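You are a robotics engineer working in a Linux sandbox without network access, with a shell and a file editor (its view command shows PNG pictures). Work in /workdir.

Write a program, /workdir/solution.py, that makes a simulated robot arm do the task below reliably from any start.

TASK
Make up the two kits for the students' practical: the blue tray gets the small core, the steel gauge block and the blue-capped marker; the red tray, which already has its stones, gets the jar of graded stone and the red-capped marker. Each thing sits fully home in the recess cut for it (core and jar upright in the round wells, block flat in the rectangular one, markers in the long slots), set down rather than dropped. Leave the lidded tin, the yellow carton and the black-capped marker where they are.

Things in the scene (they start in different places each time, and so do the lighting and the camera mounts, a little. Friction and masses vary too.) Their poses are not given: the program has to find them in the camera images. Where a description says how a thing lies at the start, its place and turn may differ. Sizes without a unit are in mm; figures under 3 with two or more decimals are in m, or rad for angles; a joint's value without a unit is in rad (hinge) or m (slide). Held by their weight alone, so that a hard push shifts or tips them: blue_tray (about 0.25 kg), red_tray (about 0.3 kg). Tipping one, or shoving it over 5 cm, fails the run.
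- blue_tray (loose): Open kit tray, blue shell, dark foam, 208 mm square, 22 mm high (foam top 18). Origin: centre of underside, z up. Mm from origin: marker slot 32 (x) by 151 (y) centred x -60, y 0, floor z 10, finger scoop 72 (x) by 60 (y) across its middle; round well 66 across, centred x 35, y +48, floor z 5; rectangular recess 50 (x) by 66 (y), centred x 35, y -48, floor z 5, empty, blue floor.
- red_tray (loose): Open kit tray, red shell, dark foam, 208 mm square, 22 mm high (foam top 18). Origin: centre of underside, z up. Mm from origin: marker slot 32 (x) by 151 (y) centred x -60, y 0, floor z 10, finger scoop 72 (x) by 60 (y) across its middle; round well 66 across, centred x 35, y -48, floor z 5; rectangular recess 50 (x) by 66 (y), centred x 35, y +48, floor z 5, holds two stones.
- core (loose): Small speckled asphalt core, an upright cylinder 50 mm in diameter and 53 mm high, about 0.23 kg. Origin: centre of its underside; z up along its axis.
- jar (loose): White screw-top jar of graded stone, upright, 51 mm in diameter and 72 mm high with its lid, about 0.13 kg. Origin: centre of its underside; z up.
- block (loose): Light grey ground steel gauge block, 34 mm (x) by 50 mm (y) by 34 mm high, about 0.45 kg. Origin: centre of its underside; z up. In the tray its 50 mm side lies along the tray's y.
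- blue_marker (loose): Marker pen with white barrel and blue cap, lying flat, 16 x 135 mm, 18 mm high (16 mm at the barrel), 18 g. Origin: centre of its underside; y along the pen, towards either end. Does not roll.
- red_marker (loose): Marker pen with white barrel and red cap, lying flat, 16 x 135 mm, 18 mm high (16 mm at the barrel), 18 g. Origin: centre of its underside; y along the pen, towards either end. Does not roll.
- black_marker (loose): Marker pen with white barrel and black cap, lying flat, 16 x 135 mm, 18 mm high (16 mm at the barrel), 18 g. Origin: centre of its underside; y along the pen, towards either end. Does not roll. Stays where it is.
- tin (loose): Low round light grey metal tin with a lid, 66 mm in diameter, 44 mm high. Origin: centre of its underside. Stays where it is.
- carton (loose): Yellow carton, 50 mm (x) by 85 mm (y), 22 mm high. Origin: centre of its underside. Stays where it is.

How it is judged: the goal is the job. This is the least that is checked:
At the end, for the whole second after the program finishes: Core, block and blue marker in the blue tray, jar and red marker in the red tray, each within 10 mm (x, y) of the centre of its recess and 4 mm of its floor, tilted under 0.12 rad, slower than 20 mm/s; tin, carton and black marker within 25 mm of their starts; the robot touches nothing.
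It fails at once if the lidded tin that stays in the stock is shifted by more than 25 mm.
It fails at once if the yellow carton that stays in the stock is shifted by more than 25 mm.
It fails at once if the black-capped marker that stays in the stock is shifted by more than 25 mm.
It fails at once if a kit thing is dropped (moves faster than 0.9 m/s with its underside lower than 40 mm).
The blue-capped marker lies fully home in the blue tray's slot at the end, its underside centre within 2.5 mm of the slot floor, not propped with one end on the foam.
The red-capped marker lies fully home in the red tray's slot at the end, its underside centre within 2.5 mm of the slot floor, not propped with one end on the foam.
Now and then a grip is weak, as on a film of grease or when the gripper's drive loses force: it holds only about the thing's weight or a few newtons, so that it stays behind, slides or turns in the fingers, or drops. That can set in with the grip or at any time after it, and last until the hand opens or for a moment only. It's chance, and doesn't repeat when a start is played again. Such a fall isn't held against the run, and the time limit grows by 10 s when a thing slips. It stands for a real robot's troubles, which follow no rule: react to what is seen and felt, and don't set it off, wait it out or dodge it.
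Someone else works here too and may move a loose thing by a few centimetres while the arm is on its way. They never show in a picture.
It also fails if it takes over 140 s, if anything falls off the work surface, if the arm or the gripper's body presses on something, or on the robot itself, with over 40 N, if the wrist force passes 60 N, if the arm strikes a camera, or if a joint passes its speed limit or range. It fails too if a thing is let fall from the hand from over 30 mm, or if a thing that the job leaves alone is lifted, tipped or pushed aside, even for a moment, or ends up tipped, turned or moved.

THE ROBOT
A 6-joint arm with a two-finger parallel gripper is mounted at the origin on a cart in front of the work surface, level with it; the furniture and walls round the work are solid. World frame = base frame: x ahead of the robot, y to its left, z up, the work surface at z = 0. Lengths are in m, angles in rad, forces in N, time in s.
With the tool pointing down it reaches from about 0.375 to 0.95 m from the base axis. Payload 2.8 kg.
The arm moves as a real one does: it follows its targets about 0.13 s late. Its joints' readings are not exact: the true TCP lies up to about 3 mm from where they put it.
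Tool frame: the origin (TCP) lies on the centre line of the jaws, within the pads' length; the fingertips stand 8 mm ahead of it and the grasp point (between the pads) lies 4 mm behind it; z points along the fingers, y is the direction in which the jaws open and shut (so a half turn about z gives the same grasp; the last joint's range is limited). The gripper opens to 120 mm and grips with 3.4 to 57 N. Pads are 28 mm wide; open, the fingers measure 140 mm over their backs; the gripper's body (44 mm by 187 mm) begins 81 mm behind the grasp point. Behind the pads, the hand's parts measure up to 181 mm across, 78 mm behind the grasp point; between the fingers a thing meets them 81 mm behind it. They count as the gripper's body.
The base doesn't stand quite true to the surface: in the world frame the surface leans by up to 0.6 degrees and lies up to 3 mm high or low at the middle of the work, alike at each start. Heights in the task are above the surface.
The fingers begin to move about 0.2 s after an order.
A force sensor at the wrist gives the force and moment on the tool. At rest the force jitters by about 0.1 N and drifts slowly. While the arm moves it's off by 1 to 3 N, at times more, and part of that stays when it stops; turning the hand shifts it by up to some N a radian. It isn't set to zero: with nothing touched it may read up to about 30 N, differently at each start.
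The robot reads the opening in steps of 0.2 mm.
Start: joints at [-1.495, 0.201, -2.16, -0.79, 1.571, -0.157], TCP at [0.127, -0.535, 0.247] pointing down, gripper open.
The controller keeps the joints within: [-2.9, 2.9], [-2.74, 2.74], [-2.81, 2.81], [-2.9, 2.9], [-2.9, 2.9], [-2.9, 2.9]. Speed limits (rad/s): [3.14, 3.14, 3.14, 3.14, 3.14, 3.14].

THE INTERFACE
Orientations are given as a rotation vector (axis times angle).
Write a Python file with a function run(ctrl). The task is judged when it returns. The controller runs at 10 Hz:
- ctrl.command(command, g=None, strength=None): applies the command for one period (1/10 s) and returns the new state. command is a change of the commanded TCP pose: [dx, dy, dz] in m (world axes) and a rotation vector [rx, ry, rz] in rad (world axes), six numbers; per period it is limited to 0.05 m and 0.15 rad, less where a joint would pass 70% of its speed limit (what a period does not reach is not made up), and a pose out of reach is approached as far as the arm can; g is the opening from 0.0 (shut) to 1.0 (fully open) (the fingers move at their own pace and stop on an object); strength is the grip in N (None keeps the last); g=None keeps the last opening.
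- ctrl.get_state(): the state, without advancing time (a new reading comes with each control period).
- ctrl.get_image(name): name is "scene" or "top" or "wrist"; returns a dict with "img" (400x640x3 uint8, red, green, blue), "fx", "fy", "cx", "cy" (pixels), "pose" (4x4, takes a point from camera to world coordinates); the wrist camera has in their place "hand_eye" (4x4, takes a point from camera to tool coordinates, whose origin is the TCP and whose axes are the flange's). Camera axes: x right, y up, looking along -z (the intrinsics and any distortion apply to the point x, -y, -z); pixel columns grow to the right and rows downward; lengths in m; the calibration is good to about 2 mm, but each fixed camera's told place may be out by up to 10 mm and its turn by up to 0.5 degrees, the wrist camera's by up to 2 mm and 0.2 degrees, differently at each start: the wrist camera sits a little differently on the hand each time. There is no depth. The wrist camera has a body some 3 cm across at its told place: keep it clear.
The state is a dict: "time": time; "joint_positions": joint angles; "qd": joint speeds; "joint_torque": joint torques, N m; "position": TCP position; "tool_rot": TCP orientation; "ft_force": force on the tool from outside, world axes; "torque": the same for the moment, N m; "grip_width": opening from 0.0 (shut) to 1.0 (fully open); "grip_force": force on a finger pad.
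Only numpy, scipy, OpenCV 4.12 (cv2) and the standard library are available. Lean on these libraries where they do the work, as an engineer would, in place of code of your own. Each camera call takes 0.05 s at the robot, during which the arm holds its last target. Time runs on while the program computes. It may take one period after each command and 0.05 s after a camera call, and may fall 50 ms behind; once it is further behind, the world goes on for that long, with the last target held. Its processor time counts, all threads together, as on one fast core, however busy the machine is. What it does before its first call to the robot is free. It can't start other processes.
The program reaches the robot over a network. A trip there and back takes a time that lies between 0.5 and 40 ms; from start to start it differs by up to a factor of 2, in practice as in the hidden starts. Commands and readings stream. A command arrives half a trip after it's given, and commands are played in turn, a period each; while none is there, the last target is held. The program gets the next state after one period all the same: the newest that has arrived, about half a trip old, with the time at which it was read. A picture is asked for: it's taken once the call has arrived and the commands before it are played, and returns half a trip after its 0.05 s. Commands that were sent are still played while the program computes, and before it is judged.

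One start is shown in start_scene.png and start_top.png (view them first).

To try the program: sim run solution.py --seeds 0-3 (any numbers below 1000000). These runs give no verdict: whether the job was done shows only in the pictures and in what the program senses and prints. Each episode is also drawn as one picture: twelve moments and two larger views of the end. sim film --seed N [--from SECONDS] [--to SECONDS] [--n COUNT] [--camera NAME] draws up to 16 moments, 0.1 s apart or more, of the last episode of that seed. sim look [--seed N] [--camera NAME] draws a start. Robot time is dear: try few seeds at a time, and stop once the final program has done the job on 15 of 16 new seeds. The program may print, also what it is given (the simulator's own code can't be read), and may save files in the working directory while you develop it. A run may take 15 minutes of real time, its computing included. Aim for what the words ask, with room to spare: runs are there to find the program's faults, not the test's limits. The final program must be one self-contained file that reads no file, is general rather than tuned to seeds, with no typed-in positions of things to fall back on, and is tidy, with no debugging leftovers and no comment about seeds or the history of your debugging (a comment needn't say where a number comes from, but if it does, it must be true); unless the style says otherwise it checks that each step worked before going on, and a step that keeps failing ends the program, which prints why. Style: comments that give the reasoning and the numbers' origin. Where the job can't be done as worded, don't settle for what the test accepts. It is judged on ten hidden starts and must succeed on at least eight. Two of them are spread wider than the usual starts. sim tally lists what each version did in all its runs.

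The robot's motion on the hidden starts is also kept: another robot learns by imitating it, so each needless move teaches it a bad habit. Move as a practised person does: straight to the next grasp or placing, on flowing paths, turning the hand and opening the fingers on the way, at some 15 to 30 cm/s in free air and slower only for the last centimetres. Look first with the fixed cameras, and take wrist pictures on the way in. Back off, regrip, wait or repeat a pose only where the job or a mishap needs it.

View /workdir/start_scene.png

View /workdir/start_top.png

```bash
cd /workdir; ls -la; sim --help; sim run --help; sim look --help; sim film --help; nproc; python3 -c "import numpy,scipy,cv2,sys;print(numpy.__version__,scipy.__version__,cv2.__version__,sys.version)"
```

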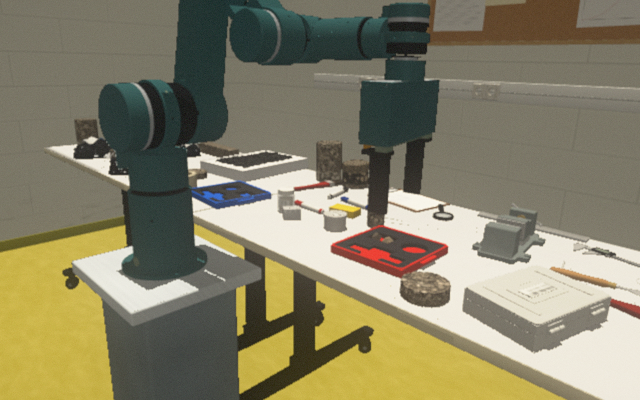

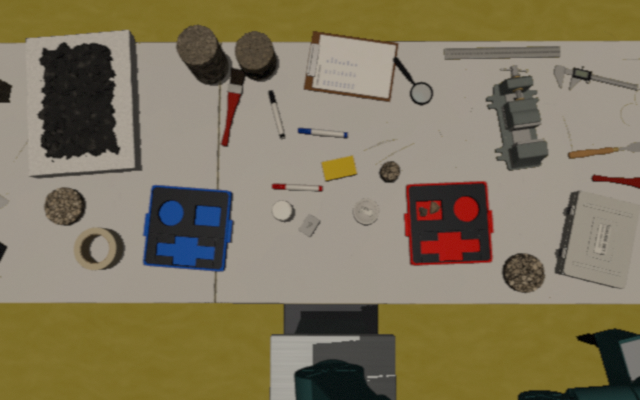

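```text
total 700
drwxr-xr-x  3 agent agent   4096 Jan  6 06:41 .
drwxr-xr-x 23 root  root    4096 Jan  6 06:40 ..
drwxr-xr-x  2 agent agent   4096 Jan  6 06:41 pics
-rw-r--r--  1 agent agent 408616 Jan  1  1970 start_scene.png
-rw-r--r--  1 agent agent 294634 Jan  1  1970 start_top.png
usage: sim [-h] {run,look,film,tally} ...

positional arguments:
  {run,look,film,tally}

options:
  -h, --help            show this help message and exit
usage: sim run [-h] [--seeds SEEDS] [--film] program

positional arguments:
  program

options:
  -h, --help     show this help message and exit
  --seeds SEEDS
  --film
usage: sim look [-h] [--seed SEED] [--camera CAMERA]

options:
  -h, --help       show this help message and exit
  --seed SEED
  --camera CAMERA
usage: sim film [-h] [--seed SEED] [--from START] [--to STOP] [--n N]
                [--camera CAMERA]

options:
  -h, --help       show this help message and exit
  --seed SEED
  --from START
  --to STOP
  --n N
  --camera CAMERA
4
2.3.5 1.16.1 4.12.0 3.13.15 (main, Aug  5 2026, 12:25:43) [GCC 15.3.0]
```

```bash
cd /workdir; for s in 1 2 3 4 5 6; do sim look --seed $s --camera top; done; sim look --seed 1 --camera wrist; ls pics; sim tally
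```

```text
picture: /workdir/pics/look_1.png
picture: /workdir/pics/look_2.png
picture: /workdir/pics/look_3.png
picture: /workdir/pics/look_4.png
picture: /workdir/pics/look_5.png
picture: /workdir/pics/look_6.png
picture: /workdir/pics/look_7.png
look_1.png
look_2.png
look_3.png
look_4.png
look_5.png
look_6.png
look_7.png
no runs yet
```

```bash
cd /workdir; python3 -c "
import cv2,numpy as np
ims=[cv2.imread(f'pics/look_{i}.png') for i in range(1,7)]
print(ims[0].shape)
cv2.imwrite('m.png',np.vstack([np.hstack(ims[i:i+2]) for i in (0,2,4)]))"
```

View /workdir/m.png

View /workdir/pics/look_7.png

```text
(400, 640, 3)
```

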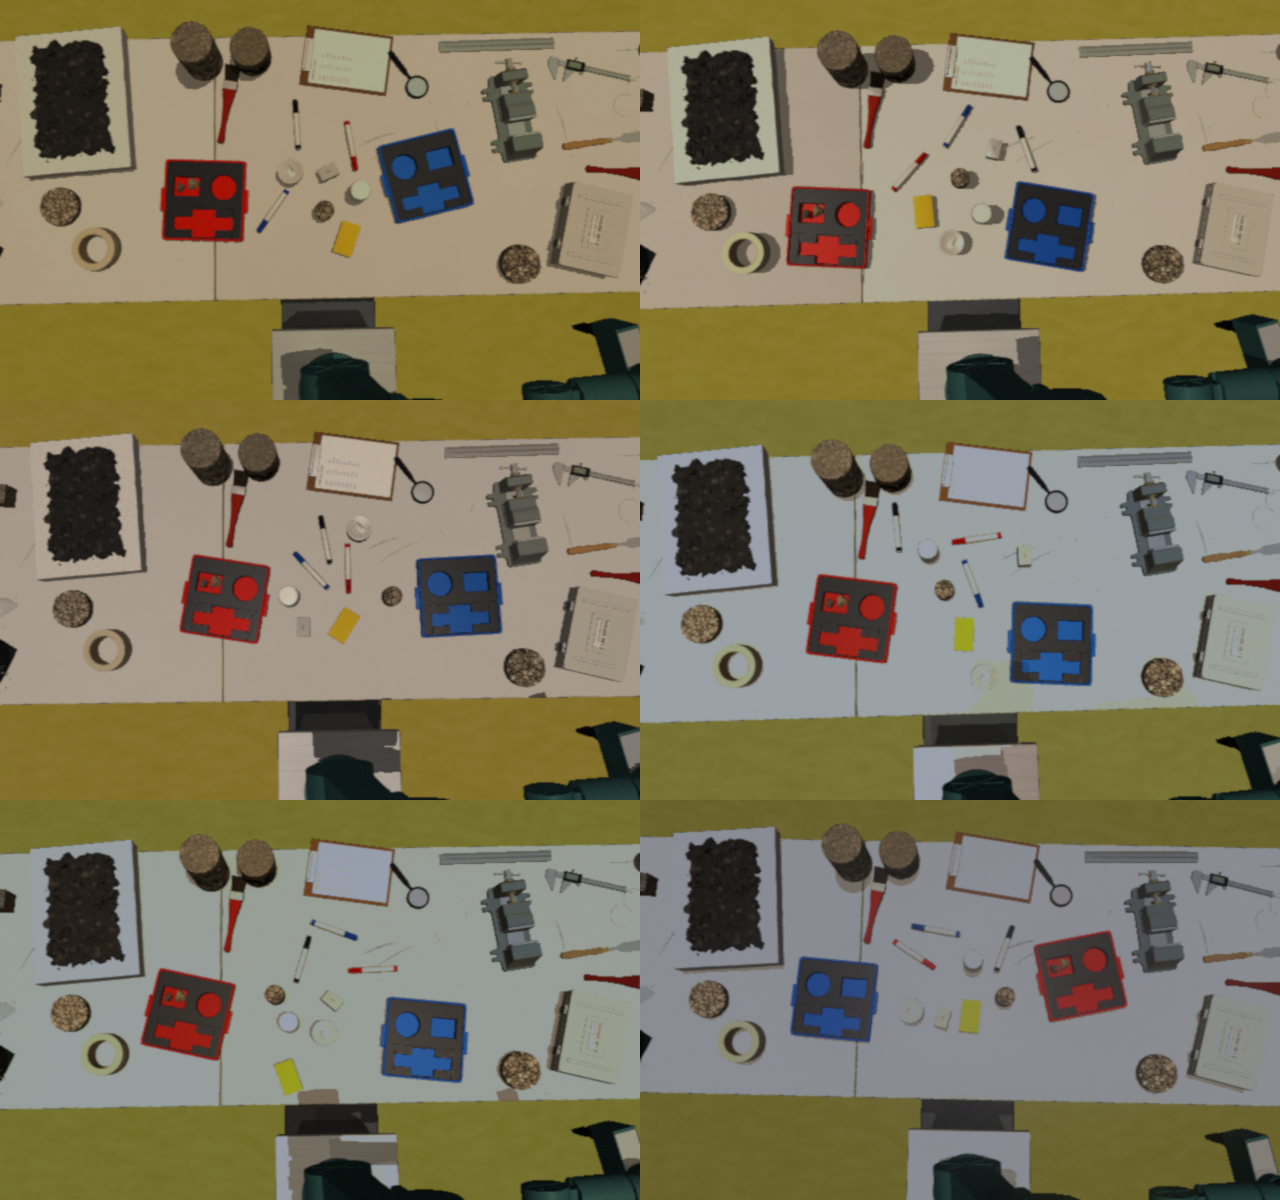

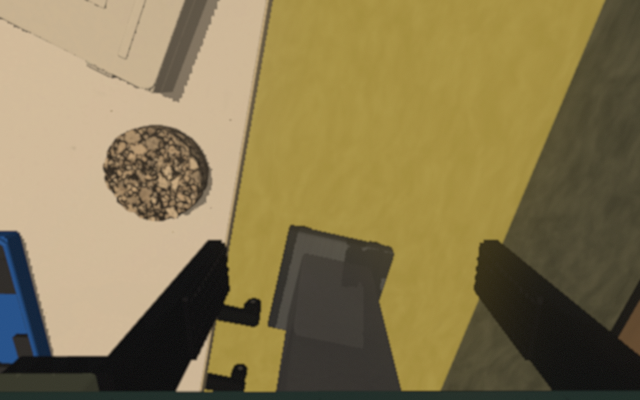

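```bash
cd /workdir; mkdir -p data; cat > probe.py <<'E'
import numpy as np, pickle, time, os
from scipy.spatial.transform import Rotation as R
def run(ctrl):
    np.set_printoptions(precision=4,suppress=True)
    s=ctrl.get_state(); print(s)
    out=[]
    for n in ('top','scene','wrist'):
        im=ctrl.get_image(n); print(n,{k:v for k,v in im.items() if k!='img'}); out.append((n,im,ctrl.get_state()))
    pickle.dump(out,open('/workdir/data/p0_%d.pkl'%int(time.time()*1000),'wb'))
E
sim run probe.py --seeds 1; ls data
```

```text
seed 1: ran (1.55 s)
  peaks (forces smoothed over 0.04 s; joint_speed as a share of its limit): {'wrist_N': 0.14, 'joint_speed': 0.0}
  printed:
    {'time': 0.0, 'joint_positions': array([-1.4954,  0.2056, -2.1607, -0.7856,  1.5708, -0.1574]), 'qd': array([ 0.0006,  0.0001, -0.0012,  0.0008,  0.0018,  0.0003]), 'joint_torque': array([  0.0227, -23.2652,  23.5383,  -3.8893,   0.0432,   0.049 ]), 'position': array([ 0.1268, -0.5335,  0.2428]), 'tool_rot': array([-2.4587,  1.9439,  0.0105]), 'ft_force': array([ 0.6819, -4.7485, -2.102 ]), 'torque': array([0.0196, 0.0011, 0.0193]), 'grip_force': 0.0, 'grip_width': 1.0005662891405729}
    top {'fx': 511.5649286571923, 'fy': 511.5649286571923, 'cx': 321.0047582781797, 'cy': 196.51220571239125, 'pose': array([[-0.0191,  0.9968, -0.0782,  0.3819],
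           [-0.9998, -0.0185,  0.0095,  0.0491],
           [ 0.0081,  0.0784,  0.9969,  1.338 ],
           [ 0.    ,  0.    ,  0.    ,  1.    ]])}
    scene {'fx': 474.6825945921786, 'fy': 474.6825945921786, 'cx': 322.8069476083004, 'cy': 200.0348050655235, 'pose': array([[ 0.7221,  0.1936, -0.6642, -0.432 ],
           [-0.6918,  0.206 , -0.6921, -0.9588],
           [ 0.0028,  0.9592,  0.2826,  0.4419],
           [ 0.    ,  0.    ,  0.    ,  1.    ]])}
    wrist {'fx': 364.8847680963975, 'fy': 364.8847680963975, 'cx': 325.96244887237884, 'cy': 200.0125521196612, 'hand_eye': array([[-0.0009,  0.9577,  0.2879,  0.0808],
           [ 1.    ,  0.0004,  0.0017, -0.014 ],
           [ 0.0015,  0.2879, -0.9577, -0.1546],
           [ 0.    ,  0.    ,  0.    ,  1.    ]])}
1 run
p0_1799217710935.pkl
```

```bash
cd /workdir; python3 -c "
import cv2,numpy as np
ims=[cv2.resize(cv2.imread(f'pics/look_{i}.png')[80:300,220:440],None,fx=3,fy=3,interpolation=cv2.INTER_CUBIC) for i in range(1,7)]
cv2.imwrite('m.png',np.vstack([np.hstack(ims[i:i+3]) for i in (0,3)]))"
cat > probe.py <<'E'
import numpy as np, pickle, time, os
from scipy.spatial.transform import Rotation as R
def run(ctrl):
    np.set_printoptions(precision=4,suppress=True)
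    s=ctrl.get_state()
    out=[]; log=[]
    def snap(n,tag=''):
        a=ctrl.get_state(); im=ctrl.get_image(n); out.append((n,im,a,ctrl.get_state(),len(log),tag))
    snap('top'); snap('scene'); snap('wrist')
    P=s['position'].copy(); Q=R.from_rotvec(s['tool_rot'])
    def go(p,yaw,T,g=None,every=0,hold=5):
        nonlocal P,Q
        q=R.from_euler('z',yaw)*R.from_rotvec([np.pi,0,0])
        d=np.array(p)-P; r=(q*Q.inv()).as_rotvec(); n=int(T*10); u0=0
        for i in range(1,n+1):
            t=i/n; u=t*t*(3-2*t)
            log.append((ctrl.command(np.r_[d*(u-u0),r*(u-u0)],g=g),P+d*u)); u0=u
            if every and i%every==0: snap('wrist','mv')
        P=np.array(p,float);Q=q
        for i in range(hold): log.append((ctrl.command(np.zeros(6)),P.copy()))
        snap('wrist','still'); print(p,log[-1][0]['position'],log[-1][0]['joint_positions'],log[-1][0]['ft_force'])
    go([0.5,-0.2,0.2],0,2.5)
    go([0.5,0.0,0.2],0,1.5,every=3)
    go([0.5,0.05,0.10],0,1.0,g=0.6,every=3)
    go([0.5,0.35,0.12],0,2,g=0.14,every=4)
    go([0.55,0.05,0.15],1.57,2.0,g=0.4)
    pickle.dump((out,log),open('/workdir/data/p1.pkl','wb'))
E
sim run probe.py --seeds 1
```

View /workdir/m.png

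```text
seed 1: ran (14.55 s)
  peaks (forces smoothed over 0.04 s; joint_speed as a share of its limit): {'wrist_N': 1.76, 'joint_speed': 0.5}
  printed:
    [0.5, -0.2, 0.2] [ 0.5001 -0.2019  0.2039] [-0.5459  0.2759 -2.2412 -0.9561  1.5746 -0.5455] [ 0.8922 -4.2124 -2.0838]
    [0.5, 0.0, 0.2] [ 0.5002 -0.0018  0.2037] [-0.1769  0.2045 -2.3472 -0.9908  1.5709 -0.1766] [ 0.9044 -4.327  -1.8244]
    [0.5, 0.05, 0.1] [0.5001 0.0482 0.1039] [-0.0759  0.5221 -2.391  -1.3525  1.5696 -0.0757] [ 0.4776 -4.3708 -1.8528]
    [0.5, 0.35, 0.12] [0.5002 0.3482 0.1237] [ 0.4685  0.5798 -2.077  -1.0939  1.5648  0.4687] [ 1.1178 -4.4373 -2.0653]
    [0.55, 0.05, 0.15] [0.55   0.0487 0.1533] [-0.0723  0.4253 -2.2315 -1.0863  1.58   -1.643 ] [ 0.3338 -4.1533 -1.9178]
seed 1 drawn, picture: /workdir/pics/film_2_1.png
1 run
```

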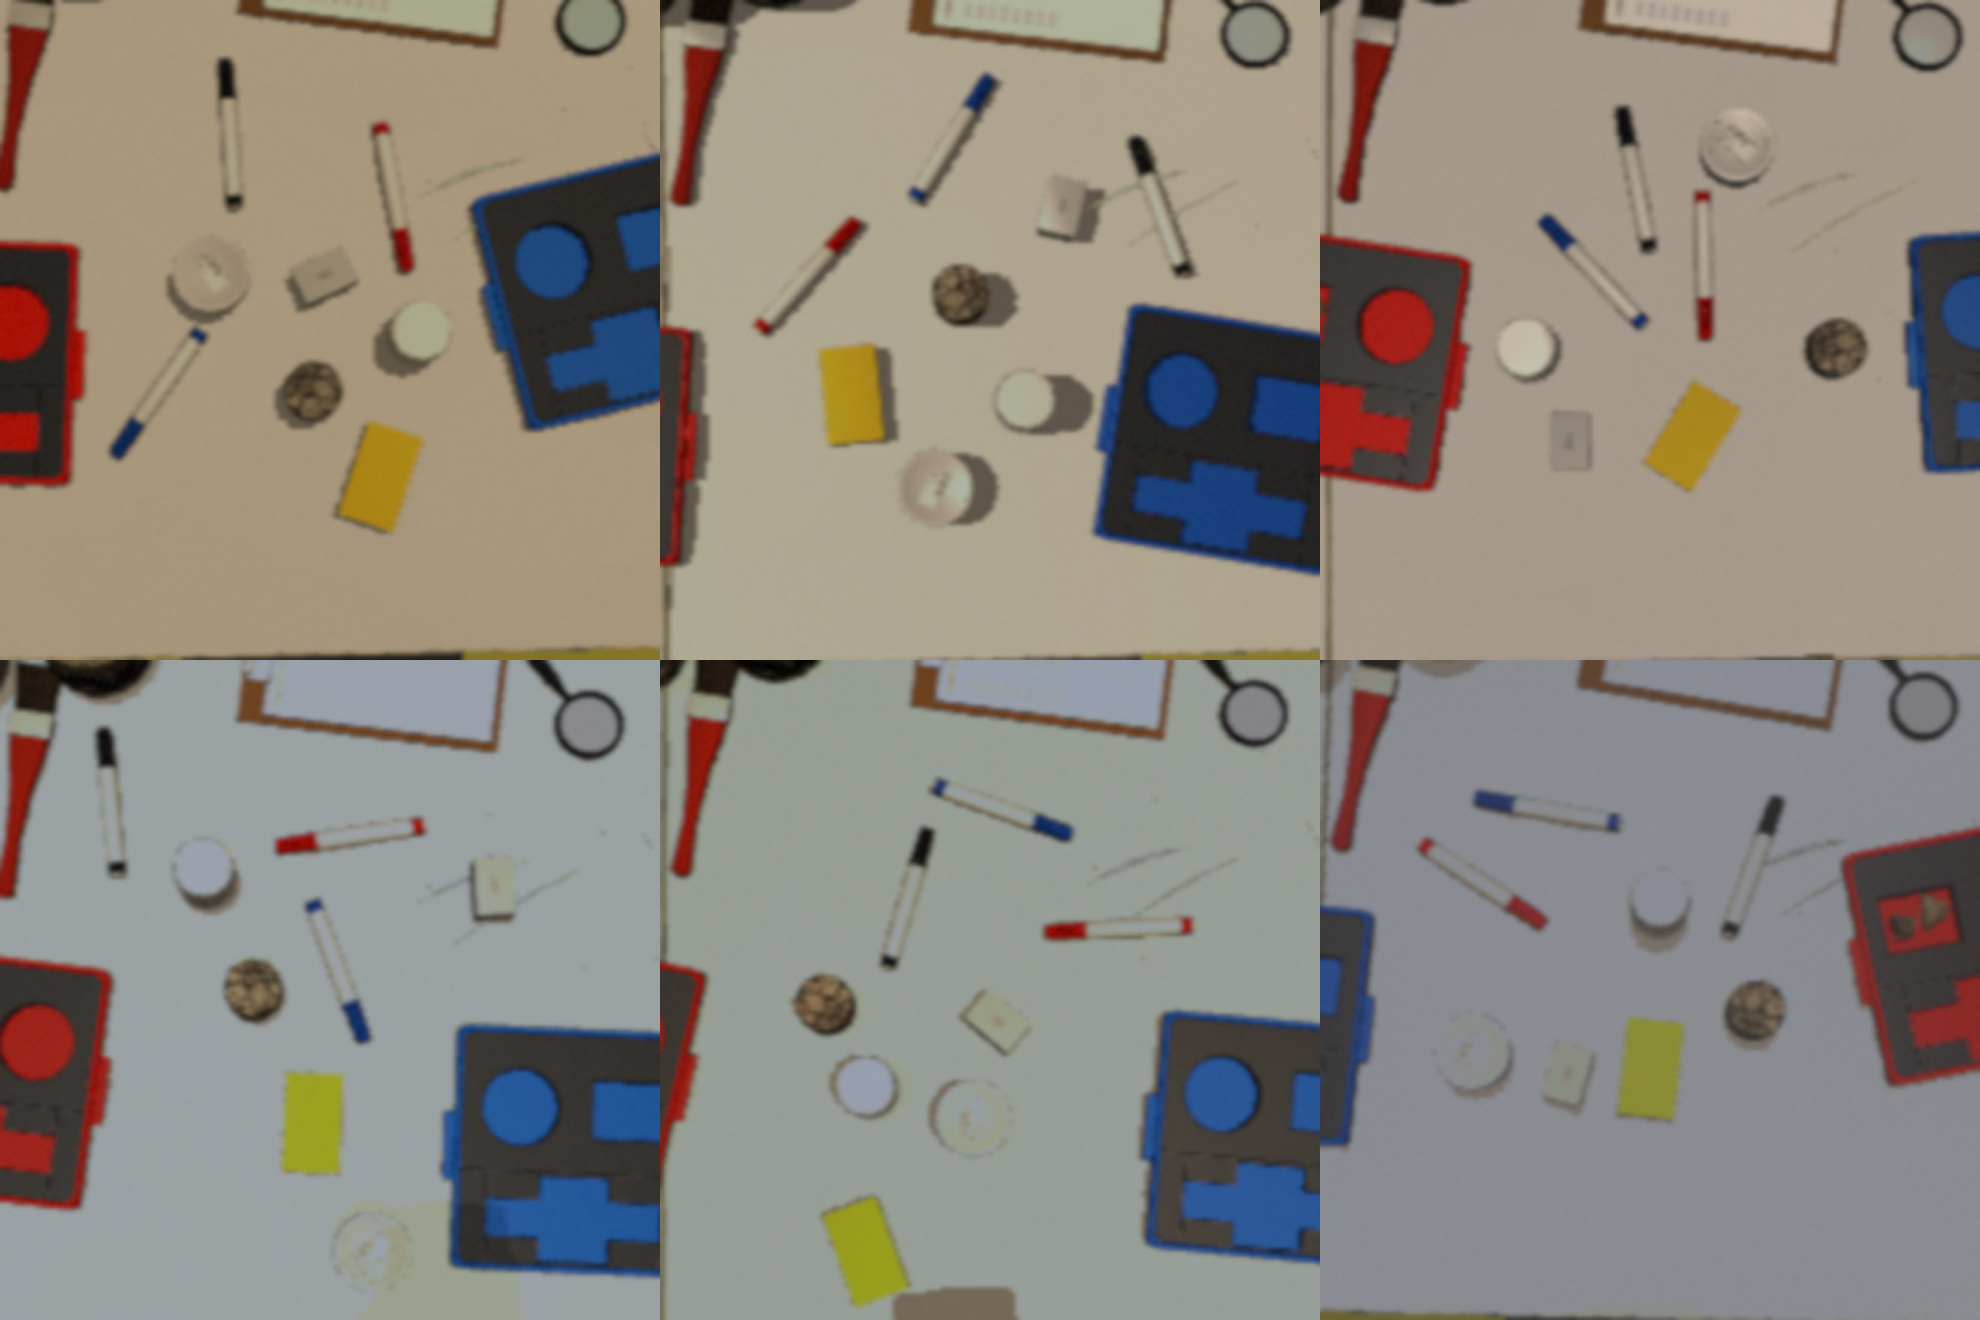

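```bash
cd /workdir; python3 -c "
import cv2,numpy as np,pickle
np.set_printoptions(precision=4,suppress=True,linewidth=200)
out,log=pickle.load(open('data/p1.pkl','rb'))
for n,im,a,b,k,tag in out: print(n,tag,k,a['time'],b['time'],a['position'],b['position'])
for s,c in log[:70]: print(round(s['time'],4),s['position'],c,s['ft_force'],round(s['grip_width'],3))
W=[o for o in out if o[0]=='wrist']
print(len(W))
sel=[o[1]['img'][...,::-1] for o in W if o[5]=='still']+[out[1][1]['img'][...,::-1]]
cv2.imwrite('m.png',np.vstack([np.hstack(sel[i:i+2]) for i in (0,2,4)]))"
```

View /workdir/m.png

View /workdir/pics/film_2_1.png

```text
top  0 0.0 0.0667 [ 0.1268 -0.5335  0.2428] [ 0.1268 -0.5336  0.2429]
scene  0 0.0667 0.15 [ 0.1268 -0.5336  0.2429] [ 0.1268 -0.5335  0.2428]
wrist  0 0.15 0.2333 [ 0.1268 -0.5335  0.2428] [ 0.1268 -0.5336  0.2428]
wrist still 30 3.2333 3.3167 [ 0.5001 -0.2019  0.2039] [ 0.5002 -0.2018  0.2039]
wrist mv 33 3.6167 3.7 [ 0.5023 -0.1964  0.2039] [ 0.5018 -0.1888  0.2023]
wrist mv 36 4.0 4.0833 [ 0.5006 -0.1579  0.2033] [ 0.5006 -0.1433  0.2036]
wrist mv 39 4.3833 4.4667 [ 0.5005 -0.1014  0.2038] [ 0.5006 -0.0852  0.2039]
wrist mv 42 4.7667 4.85 [ 0.5004 -0.0453  0.2038] [ 0.5004 -0.0324  0.2038]
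wrist mv 45 5.15 5.2333 [ 0.5002 -0.0083  0.2037] [ 0.5002 -0.004   0.2037]
wrist still 50 5.7333 5.8167 [ 0.5002 -0.0018  0.2037] [ 0.5002 -0.0018  0.2037]
wrist mv 53 6.1167 6.2 [0.502  0.0015 0.201 ] [0.5011 0.0054 0.1921]
wrist mv 56 6.5 6.5833 [0.5015 0.0195 0.1631] [0.5014 0.0255 0.1508]
wrist mv 59 6.8833 6.9667 [0.5016 0.0399 0.1217] [0.5013 0.0439 0.1134]
wrist still 65 7.5667 7.65 [0.5001 0.0482 0.1039] [0.5001 0.0482 0.1039]
wrist mv 69 8.05 8.1333 [0.4986 0.062  0.1038] [0.4971 0.0714 0.1031]
wrist mv 73 8.5333 8.6167 [0.4989 0.123  0.1064] [0.4989 0.1396 0.1076]
wrist mv 77 9.0167 9.1 [0.5007 0.2088 0.1164] [0.5012 0.2275 0.1188]
wrist mv 81 9.5 9.5833 [0.5004 0.2915 0.1208] [0.5003 0.3058 0.1216]
wrist mv 85 9.9833 10.0667 [0.5002 0.3424 0.1233] [0.5    0.3462 0.1235]
wrist still 90 10.5667 10.65 [0.5002 0.3482 0.1237] [0.5002 0.3482 0.1237]
wrist still 115 13.15 13.2333 [0.55   0.0487 0.1533] [0.55   0.0485 0.1535]
0.3333 [ 0.1268 -0.5335  0.2428] [ 0.1285 -0.532   0.2426] [ 0.754  -4.9179 -2.2587] 1.001
0.4333 [ 0.1268 -0.5335  0.2428] [ 0.1335 -0.5274  0.242 ] [ 0.2477 -4.7742 -2.3032] 1.001
0.5333 [ 0.13   -0.5329  0.2444] [ 0.1416 -0.5203  0.2411] [-0.3291 -4.6135 -1.7191] 1.001
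0.6333 [ 0.137  -0.5275  0.2453] [ 0.1524 -0.5106  0.2398] [ 0.204  -4.8439 -2.5256] 1.001
0.7333 [ 0.1468 -0.5178  0.2439] [ 0.1656 -0.4988  0.2383] [ 0.1208 -4.4555 -3.3774] 1.001
0.8333 [ 0.1591 -0.5069  0.2429] [ 0.1809 -0.4851  0.2366] [-0.092  -4.9359 -1.7528] 1.001
0.9333 [ 0.1735 -0.4939  0.2414] [ 0.1982 -0.4697  0.2346] [-0.2402 -4.6312 -2.4201] 1.001
1.0333 [ 0.1897 -0.4795  0.2396] [ 0.217  -0.4529  0.2324] [-0.0441 -5.5333 -0.9256] 1.001
1.1333 [ 0.2076 -0.4636  0.2377] [ 0.2371 -0.435   0.2301] [-0.3124 -4.5725 -2.3728] 1.001
1.2333 [ 0.227  -0.4464  0.2356] [ 0.2581 -0.4161  0.2277] [ 0.1839 -4.3752 -2.0761] 1.001
1.3333 [ 0.2474 -0.4282  0.2333] [ 0.28   -0.3966  0.2252] [ 1.4256 -4.7602 -1.3272] 1.001
1.4333 [ 0.2689 -0.4092  0.2309] [ 0.3022 -0.3768  0.2227] [ 2.8674 -3.4511 -3.3808] 1.001
1.5333 [ 0.2909 -0.3896  0.2285] [ 0.3246 -0.3568  0.2201] [ 0.2631 -4.0487 -1.8015] 1.001
1.6333 [ 0.3132 -0.3699  0.2273] [ 0.3468 -0.3369  0.2176] [ 0.1195 -3.5509 -3.0076] 1.001
1.7333 [ 0.3361 -0.3507  0.2274] [ 0.3686 -0.3174  0.2151] [ 0.8798 -3.9743 -2.0246] 1.001
1.8333 [ 0.3576 -0.3304  0.2245] [ 0.3897 -0.2985  0.2126] [ 1.0874 -4.1174 -0.2736] 1.001
1.9333 [ 0.377  -0.3088  0.2196] [ 0.4098 -0.2806  0.2103] [ 1.9845 -3.6329 -2.6457] 1.001
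2.0333 [ 0.3968 -0.2899  0.2165] [ 0.4286 -0.2638  0.2082] [ 0.9071 -3.8083 -2.0635] 1.001
2.1333 [ 0.4163 -0.2728  0.2146] [ 0.4458 -0.2484  0.2062] [-0.1872 -2.9454 -2.3006] 1.001
2.2333 [ 0.4341 -0.2567  0.2124] [ 0.4612 -0.2347  0.2044] [ 2.7181 -3.8959 -2.5729] 1.001
2.3333 [ 0.4503 -0.2421  0.2106] [ 0.4744 -0.2229  0.2029] [ 1.1801 -4.3259 -1.6657] 1.001
2.4333 [ 0.4646 -0.2293  0.2089] [ 0.4852 -0.2133  0.2017] [ 0.4801 -5.023  -2.0777] 1.001
2.5333 [ 0.4766 -0.2185  0.2075] [ 0.4932 -0.2061  0.2008] [ 0.5713 -3.346  -1.8537] 1.001
2.6333 [ 0.487  -0.2107  0.2063] [ 0.4983 -0.2016  0.2002] [ 1.2538 -4.0921 -1.5784] 1.001
2.7333 [ 0.4943 -0.2053  0.205 ] [ 0.5 -0.2  0.2] [ 0.8609 -4.2493 -1.873 ] 1.001
2.8333 [ 0.4982 -0.2026  0.2042] [ 0.5 -0.2  0.2] [ 1.213  -3.9561 -2.0964] 1.001
2.9333 [ 0.4994 -0.2019  0.2039] [ 0.5 -0.2  0.2] [ 0.514  -4.3525 -1.7989] 1.001
3.0333 [ 0.4998 -0.2019  0.2039] [ 0.5 -0.2  0.2] [ 0.8856 -4.0459 -1.9079] 1.001
3.1333 [ 0.5    -0.2019  0.2039] [ 0.5 -0.2  0.2] [ 0.2877 -4.3154 -1.5463] 1.001
3.2333 [ 0.5001 -0.2019  0.2039] [ 0.5 -0.2  0.2] [ 0.8922 -4.2124 -2.0838] 1.001
3.4167 [ 0.5002 -0.2018  0.2039] [ 0.5    -0.1975  0.2   ] [ 0.8653 -4.1276 -1.8427] 1.001
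3.5167 [ 0.5007 -0.2005  0.2039] [ 0.5    -0.1903  0.2   ] [ 0.2162 -4.5158 -2.0719] 1.001
3.6167 [ 0.5023 -0.1964  0.2039] [ 0.5    -0.1792  0.2   ] [ 1.45   -4.9311 -2.3126] 1.001
3.8 [ 0.5008 -0.182   0.2022] [ 0.5    -0.1649  0.2   ] [ 1.1344 -4.8988 -2.3407] 1.001
3.9 [ 0.501  -0.173   0.2031] [ 0.5    -0.1481  0.2   ] [ 0.3043 -4.8073 -2.0394] 1.001
4.0 [ 0.5006 -0.1579  0.2033] [ 0.5    -0.1296  0.2   ] [ 0.5494 -4.2965 -2.6469] 1.001
4.1833 [ 0.5004 -0.1326  0.2038] [ 0.5  -0.11  0.2 ] [ 0.6265 -5.4446 -2.0357] 1.001
4.2833 [ 0.5008 -0.12    0.204 ] [ 0.5  -0.09  0.2 ] [ 1.0527 -4.6432 -2.232 ] 1.001
4.3833 [ 0.5005 -0.1014  0.2038] [ 0.5    -0.0704  0.2   ] [ 0.9853 -3.9938 -1.4368] 1.001
4.5667 [ 0.5004 -0.0737  0.2039] [ 0.5    -0.0519  0.2   ] [ 1.1943 -5.0556 -2.0057] 1.001
4.6667 [ 0.5006 -0.0617  0.204 ] [ 0.5    -0.0351  0.2   ] [ 1.4032 -5.2425 -2.4322] 1.001
4.7667 [ 0.5004 -0.0453  0.2038] [ 0.5    -0.0208  0.2   ] [ 1.173  -4.2648 -2.0029] 1.001
4.95 [ 0.5002 -0.024   0.2038] [ 0.5    -0.0097  0.2   ] [ 0.6184 -5.3103 -2.1983] 1.001
5.05 [ 0.5003 -0.0165  0.2038] [ 0.5    -0.0025  0.2   ] [ 0.3092 -4.3731 -1.9721] 1.001
5.15 [ 0.5002 -0.0083  0.2037] [0.5 0.  0.2] [ 1.0502 -4.0624 -1.5649] 1.001
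5.3333 [ 0.5002 -0.0021  0.2037] [0.5 0.  0.2] [ 0.7439 -3.9503 -2.1292] 1.001
5.4333 [ 0.5002 -0.0019  0.2037] [0.5 0.  0.2] [ 1.1383 -4.4045 -1.9033] 1.001
5.5333 [ 0.5002 -0.0019  0.2037] [0.5 0.  0.2] [ 1.0415 -4.3731 -1.6445] 1.001
5.6333 [ 0.5002 -0.0018  0.2037] [0.5 0.  0.2] [ 1.1707 -4.2233 -1.8954] 1.001
5.7333 [ 0.5002 -0.0018  0.2037] [0.5 0.  0.2] [ 0.9044 -4.327  -1.8244] 1.001
5.9167 [ 0.5002 -0.0017  0.2038] [0.5    0.0014 0.1972] [ 0.6645 -4.6996 -2.2353] 1.001
6.0167 [ 0.5009 -0.001   0.2045] [0.5    0.0052 0.1896] [ 0.5141 -4.3319 -2.0281] 1.001
6.1167 [0.502  0.0015 0.201 ] [0.5    0.0108 0.1784] [ 1.0463 -4.3406 -1.1919] 0.919
6.3 [0.4996 0.0087 0.1838] [0.5    0.0176 0.1648] [ 0.2533 -4.6604 -2.9054] 0.619
6.4 [0.5022 0.0127 0.1772] [0.5   0.025 0.15 ] [ 1.1392 -4.0253 -0.5289] 0.602
6.5 [0.5015 0.0195 0.1631] [0.5    0.0324 0.1352] [ 1.1089 -4.9854 -2.2225] 0.601
6.6833 [0.4997 0.0299 0.1404] [0.5    0.0392 0.1216] [-0.5507 -4.8298 -2.8924] 0.601
6.7833 [0.5026 0.0342 0.134 ] [0.5    0.0448 0.1104] [ 0.6366 -4.1824 -1.5009] 0.601
6.8833 [0.5016 0.0399 0.1217] [0.5    0.0486 0.1028] [ 1.2489 -4.0398 -2.4034] 0.601
7.0667 [0.5004 0.0464 0.1077] [0.5  0.05 0.1 ] [ 0.857  -4.5677 -2.644 ] 0.601
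7.1667 [0.5011 0.0476 0.1061] [0.5  0.05 0.1 ] [ 0.8403 -4.1152 -1.9724] 0.601
7.2667 [0.5008 0.0481 0.1046] [0.5  0.05 0.1 ] [ 0.9519 -4.583  -2.0306] 0.601
7.3667 [0.5009 0.0482 0.1044] [0.5  0.05 0.1 ] [ 0.5928 -4.3786 -1.7403] 0.601
7.4667 [0.5006 0.0481 0.1043] [0.5  0.05 0.1 ] [ 1.0125 -4.6734 -1.3558] 0.601
7.5667 [0.5001 0.0482 0.1039] [0.5  0.05 0.1 ] [ 0.4776 -4.3708 -1.8528] 0.601
7.75 [0.5001 0.0482 0.1038] [0.5    0.0522 0.1001] [ 0.8441 -4.8236 -1.6033] 0.601
7.85 [0.5    0.0495 0.1038] [0.5    0.0584 0.1006] [ 0.5559 -4.3928 -1.8952] 0.601
7.95 [0.4995 0.0539 0.1038] [0.5    0.0682 0.1012] [ 1.4773 -4.8393 -1.6379] 0.519
8.05 [0.4986 0.062  0.1038] [0.5    0.0812 0.1021] [ 0.3638 -4.0484 -2.3725] 0.304
8.2333 [0.4981 0.0786 0.1038] [0.5    0.0969 0.1031] [ 0.977  -4.6293 -2.2861] 0.144
19
```

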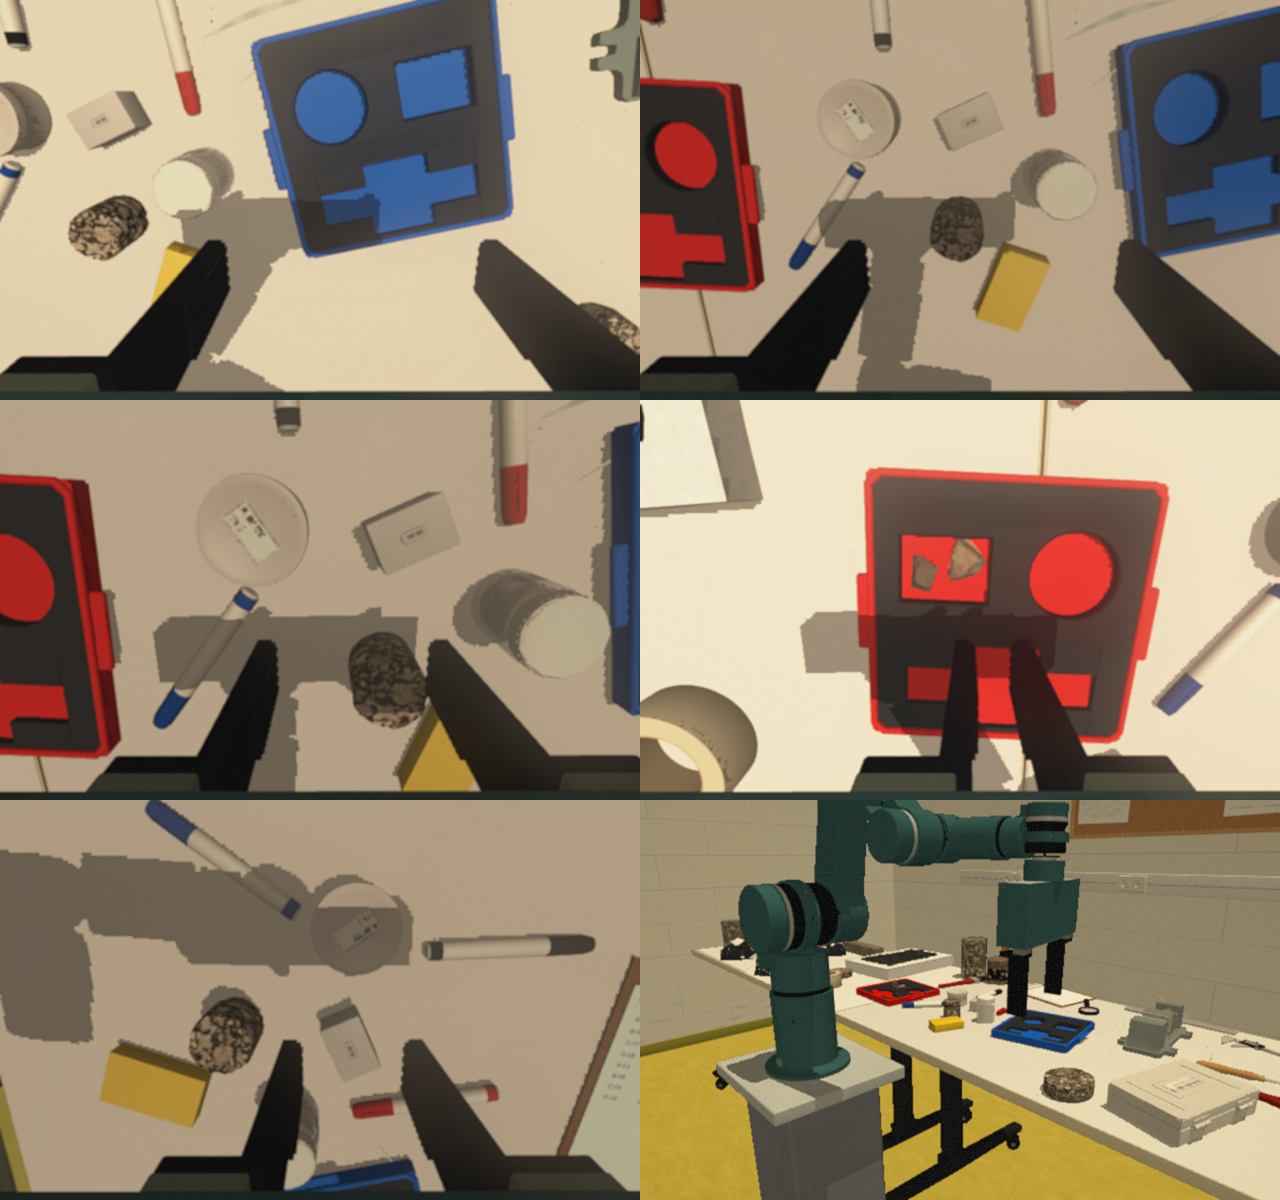

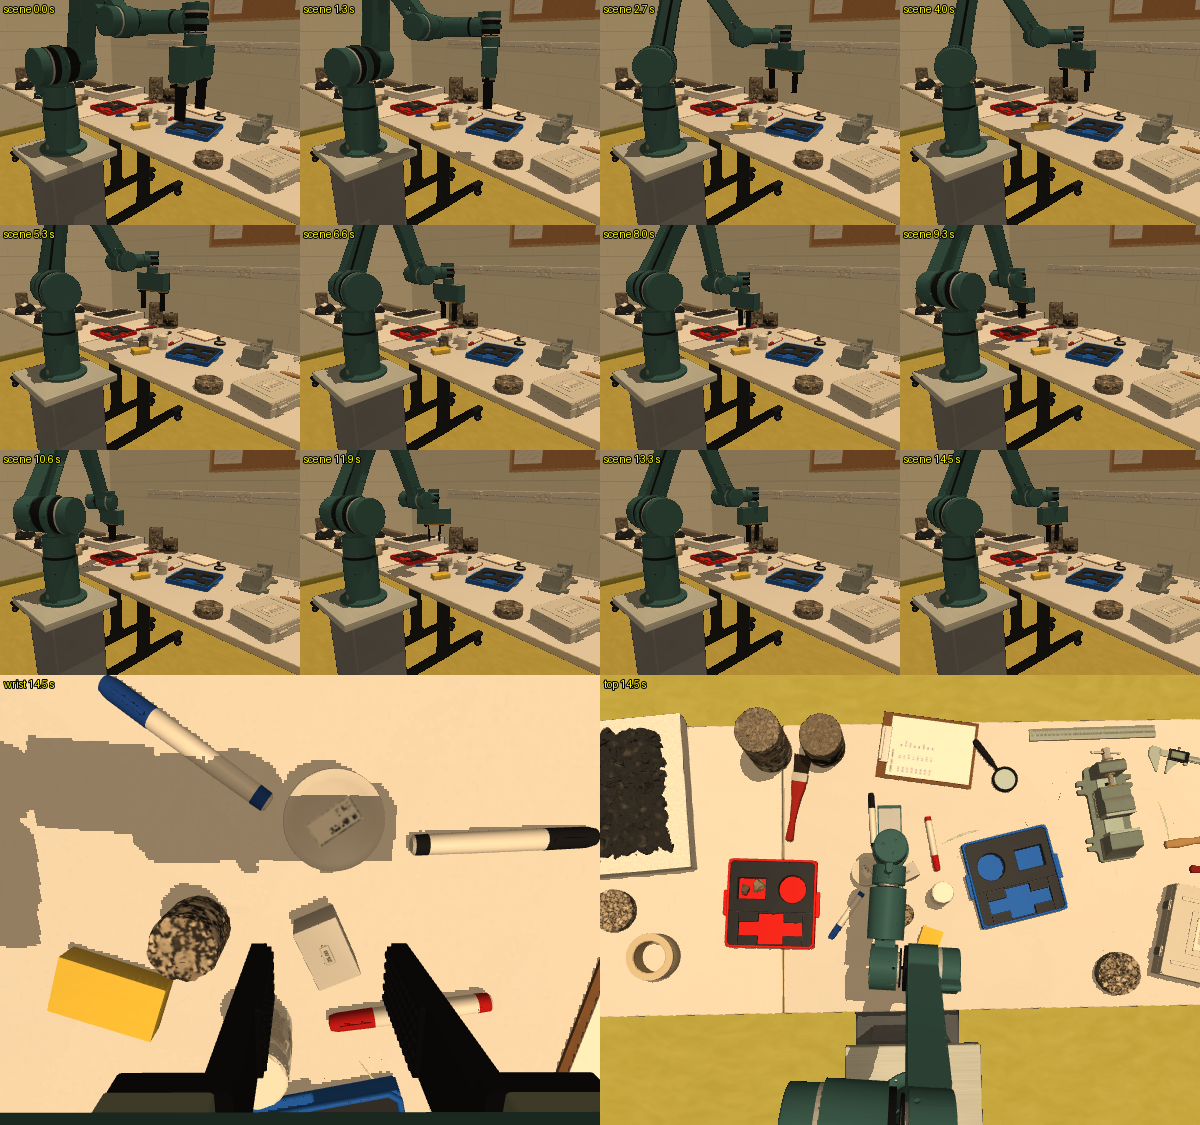

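```bash
cd /workdir; mkdir -p looks; for s in $(seq 1 48); do f=$(sim look --seed $s --camera top | awk '{print $2}'); mv $f looks/top_$s.png; done
cat > t1.py <<'E'
import cv2,numpy as np,pickle
from scipy.spatial.transform import Rotation as R
out,log=pickle.load(open('data/p1.pkl','rb'))
def ortho(o,c,z,half,res):
    im=o[1]; s=o[3]
    if 'pose' in im: T=im['pose']
    else:
        T=np.eye(4);T[:3,:3]=R.from_rotvec(s['tool_rot']).as_matrix();T[:3,3]=s['position'];T=T@im['hand_eye']
    K=np.array([[im['fx'],0,im['cx']],[0,im['fy'],im['cy']],[0,0,1]])@np.diag([1,-1,-1])@np.linalg.inv(T)[:3]
    n=int(2*half/res)
    A=np.array([[0,-res,c[0]+half],[-res,0,c[1]+half],[0,0,z],[0,0,1]])
    return cv2.warpPerspective(im['img'],K@A,(n,n),flags=cv2.INTER_CUBIC|cv2.WARP_INVERSE_MAP)[...,::-1]
S=[o for o in out if o[5]=='still']
a=[ortho(S[3],(0.5,0.35),0.018,0.15,0.0005),ortho(S[4],(0.6,0.1),0.009,0.15,0.0005),ortho(S[2],(0.52,0.0),0.034,0.15,0.0005),ortho(S[0],(0.55,-0.2),0.018,0.15,0.0005),ortho(out[0],(0.5,0.35),0.018,0.15,0.0005),ortho(S[1],(0.52,0.0),0.034,0.15,0.0005)]
cv2.imwrite('m.png',np.vstack([np.hstack(a[:3]),np.hstack(a[3:])]))
print(out[0][1]['img'][250:280,250:300].std((0,1)), S[1][1]['img'][300:330,330:350].std((0,1)))
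E
python3 t1.py
```

View /workdir/m.png

```text
[0.71779756 0.75490809 0.72485278] [28.3152479  25.88584507 38.29054536]
```

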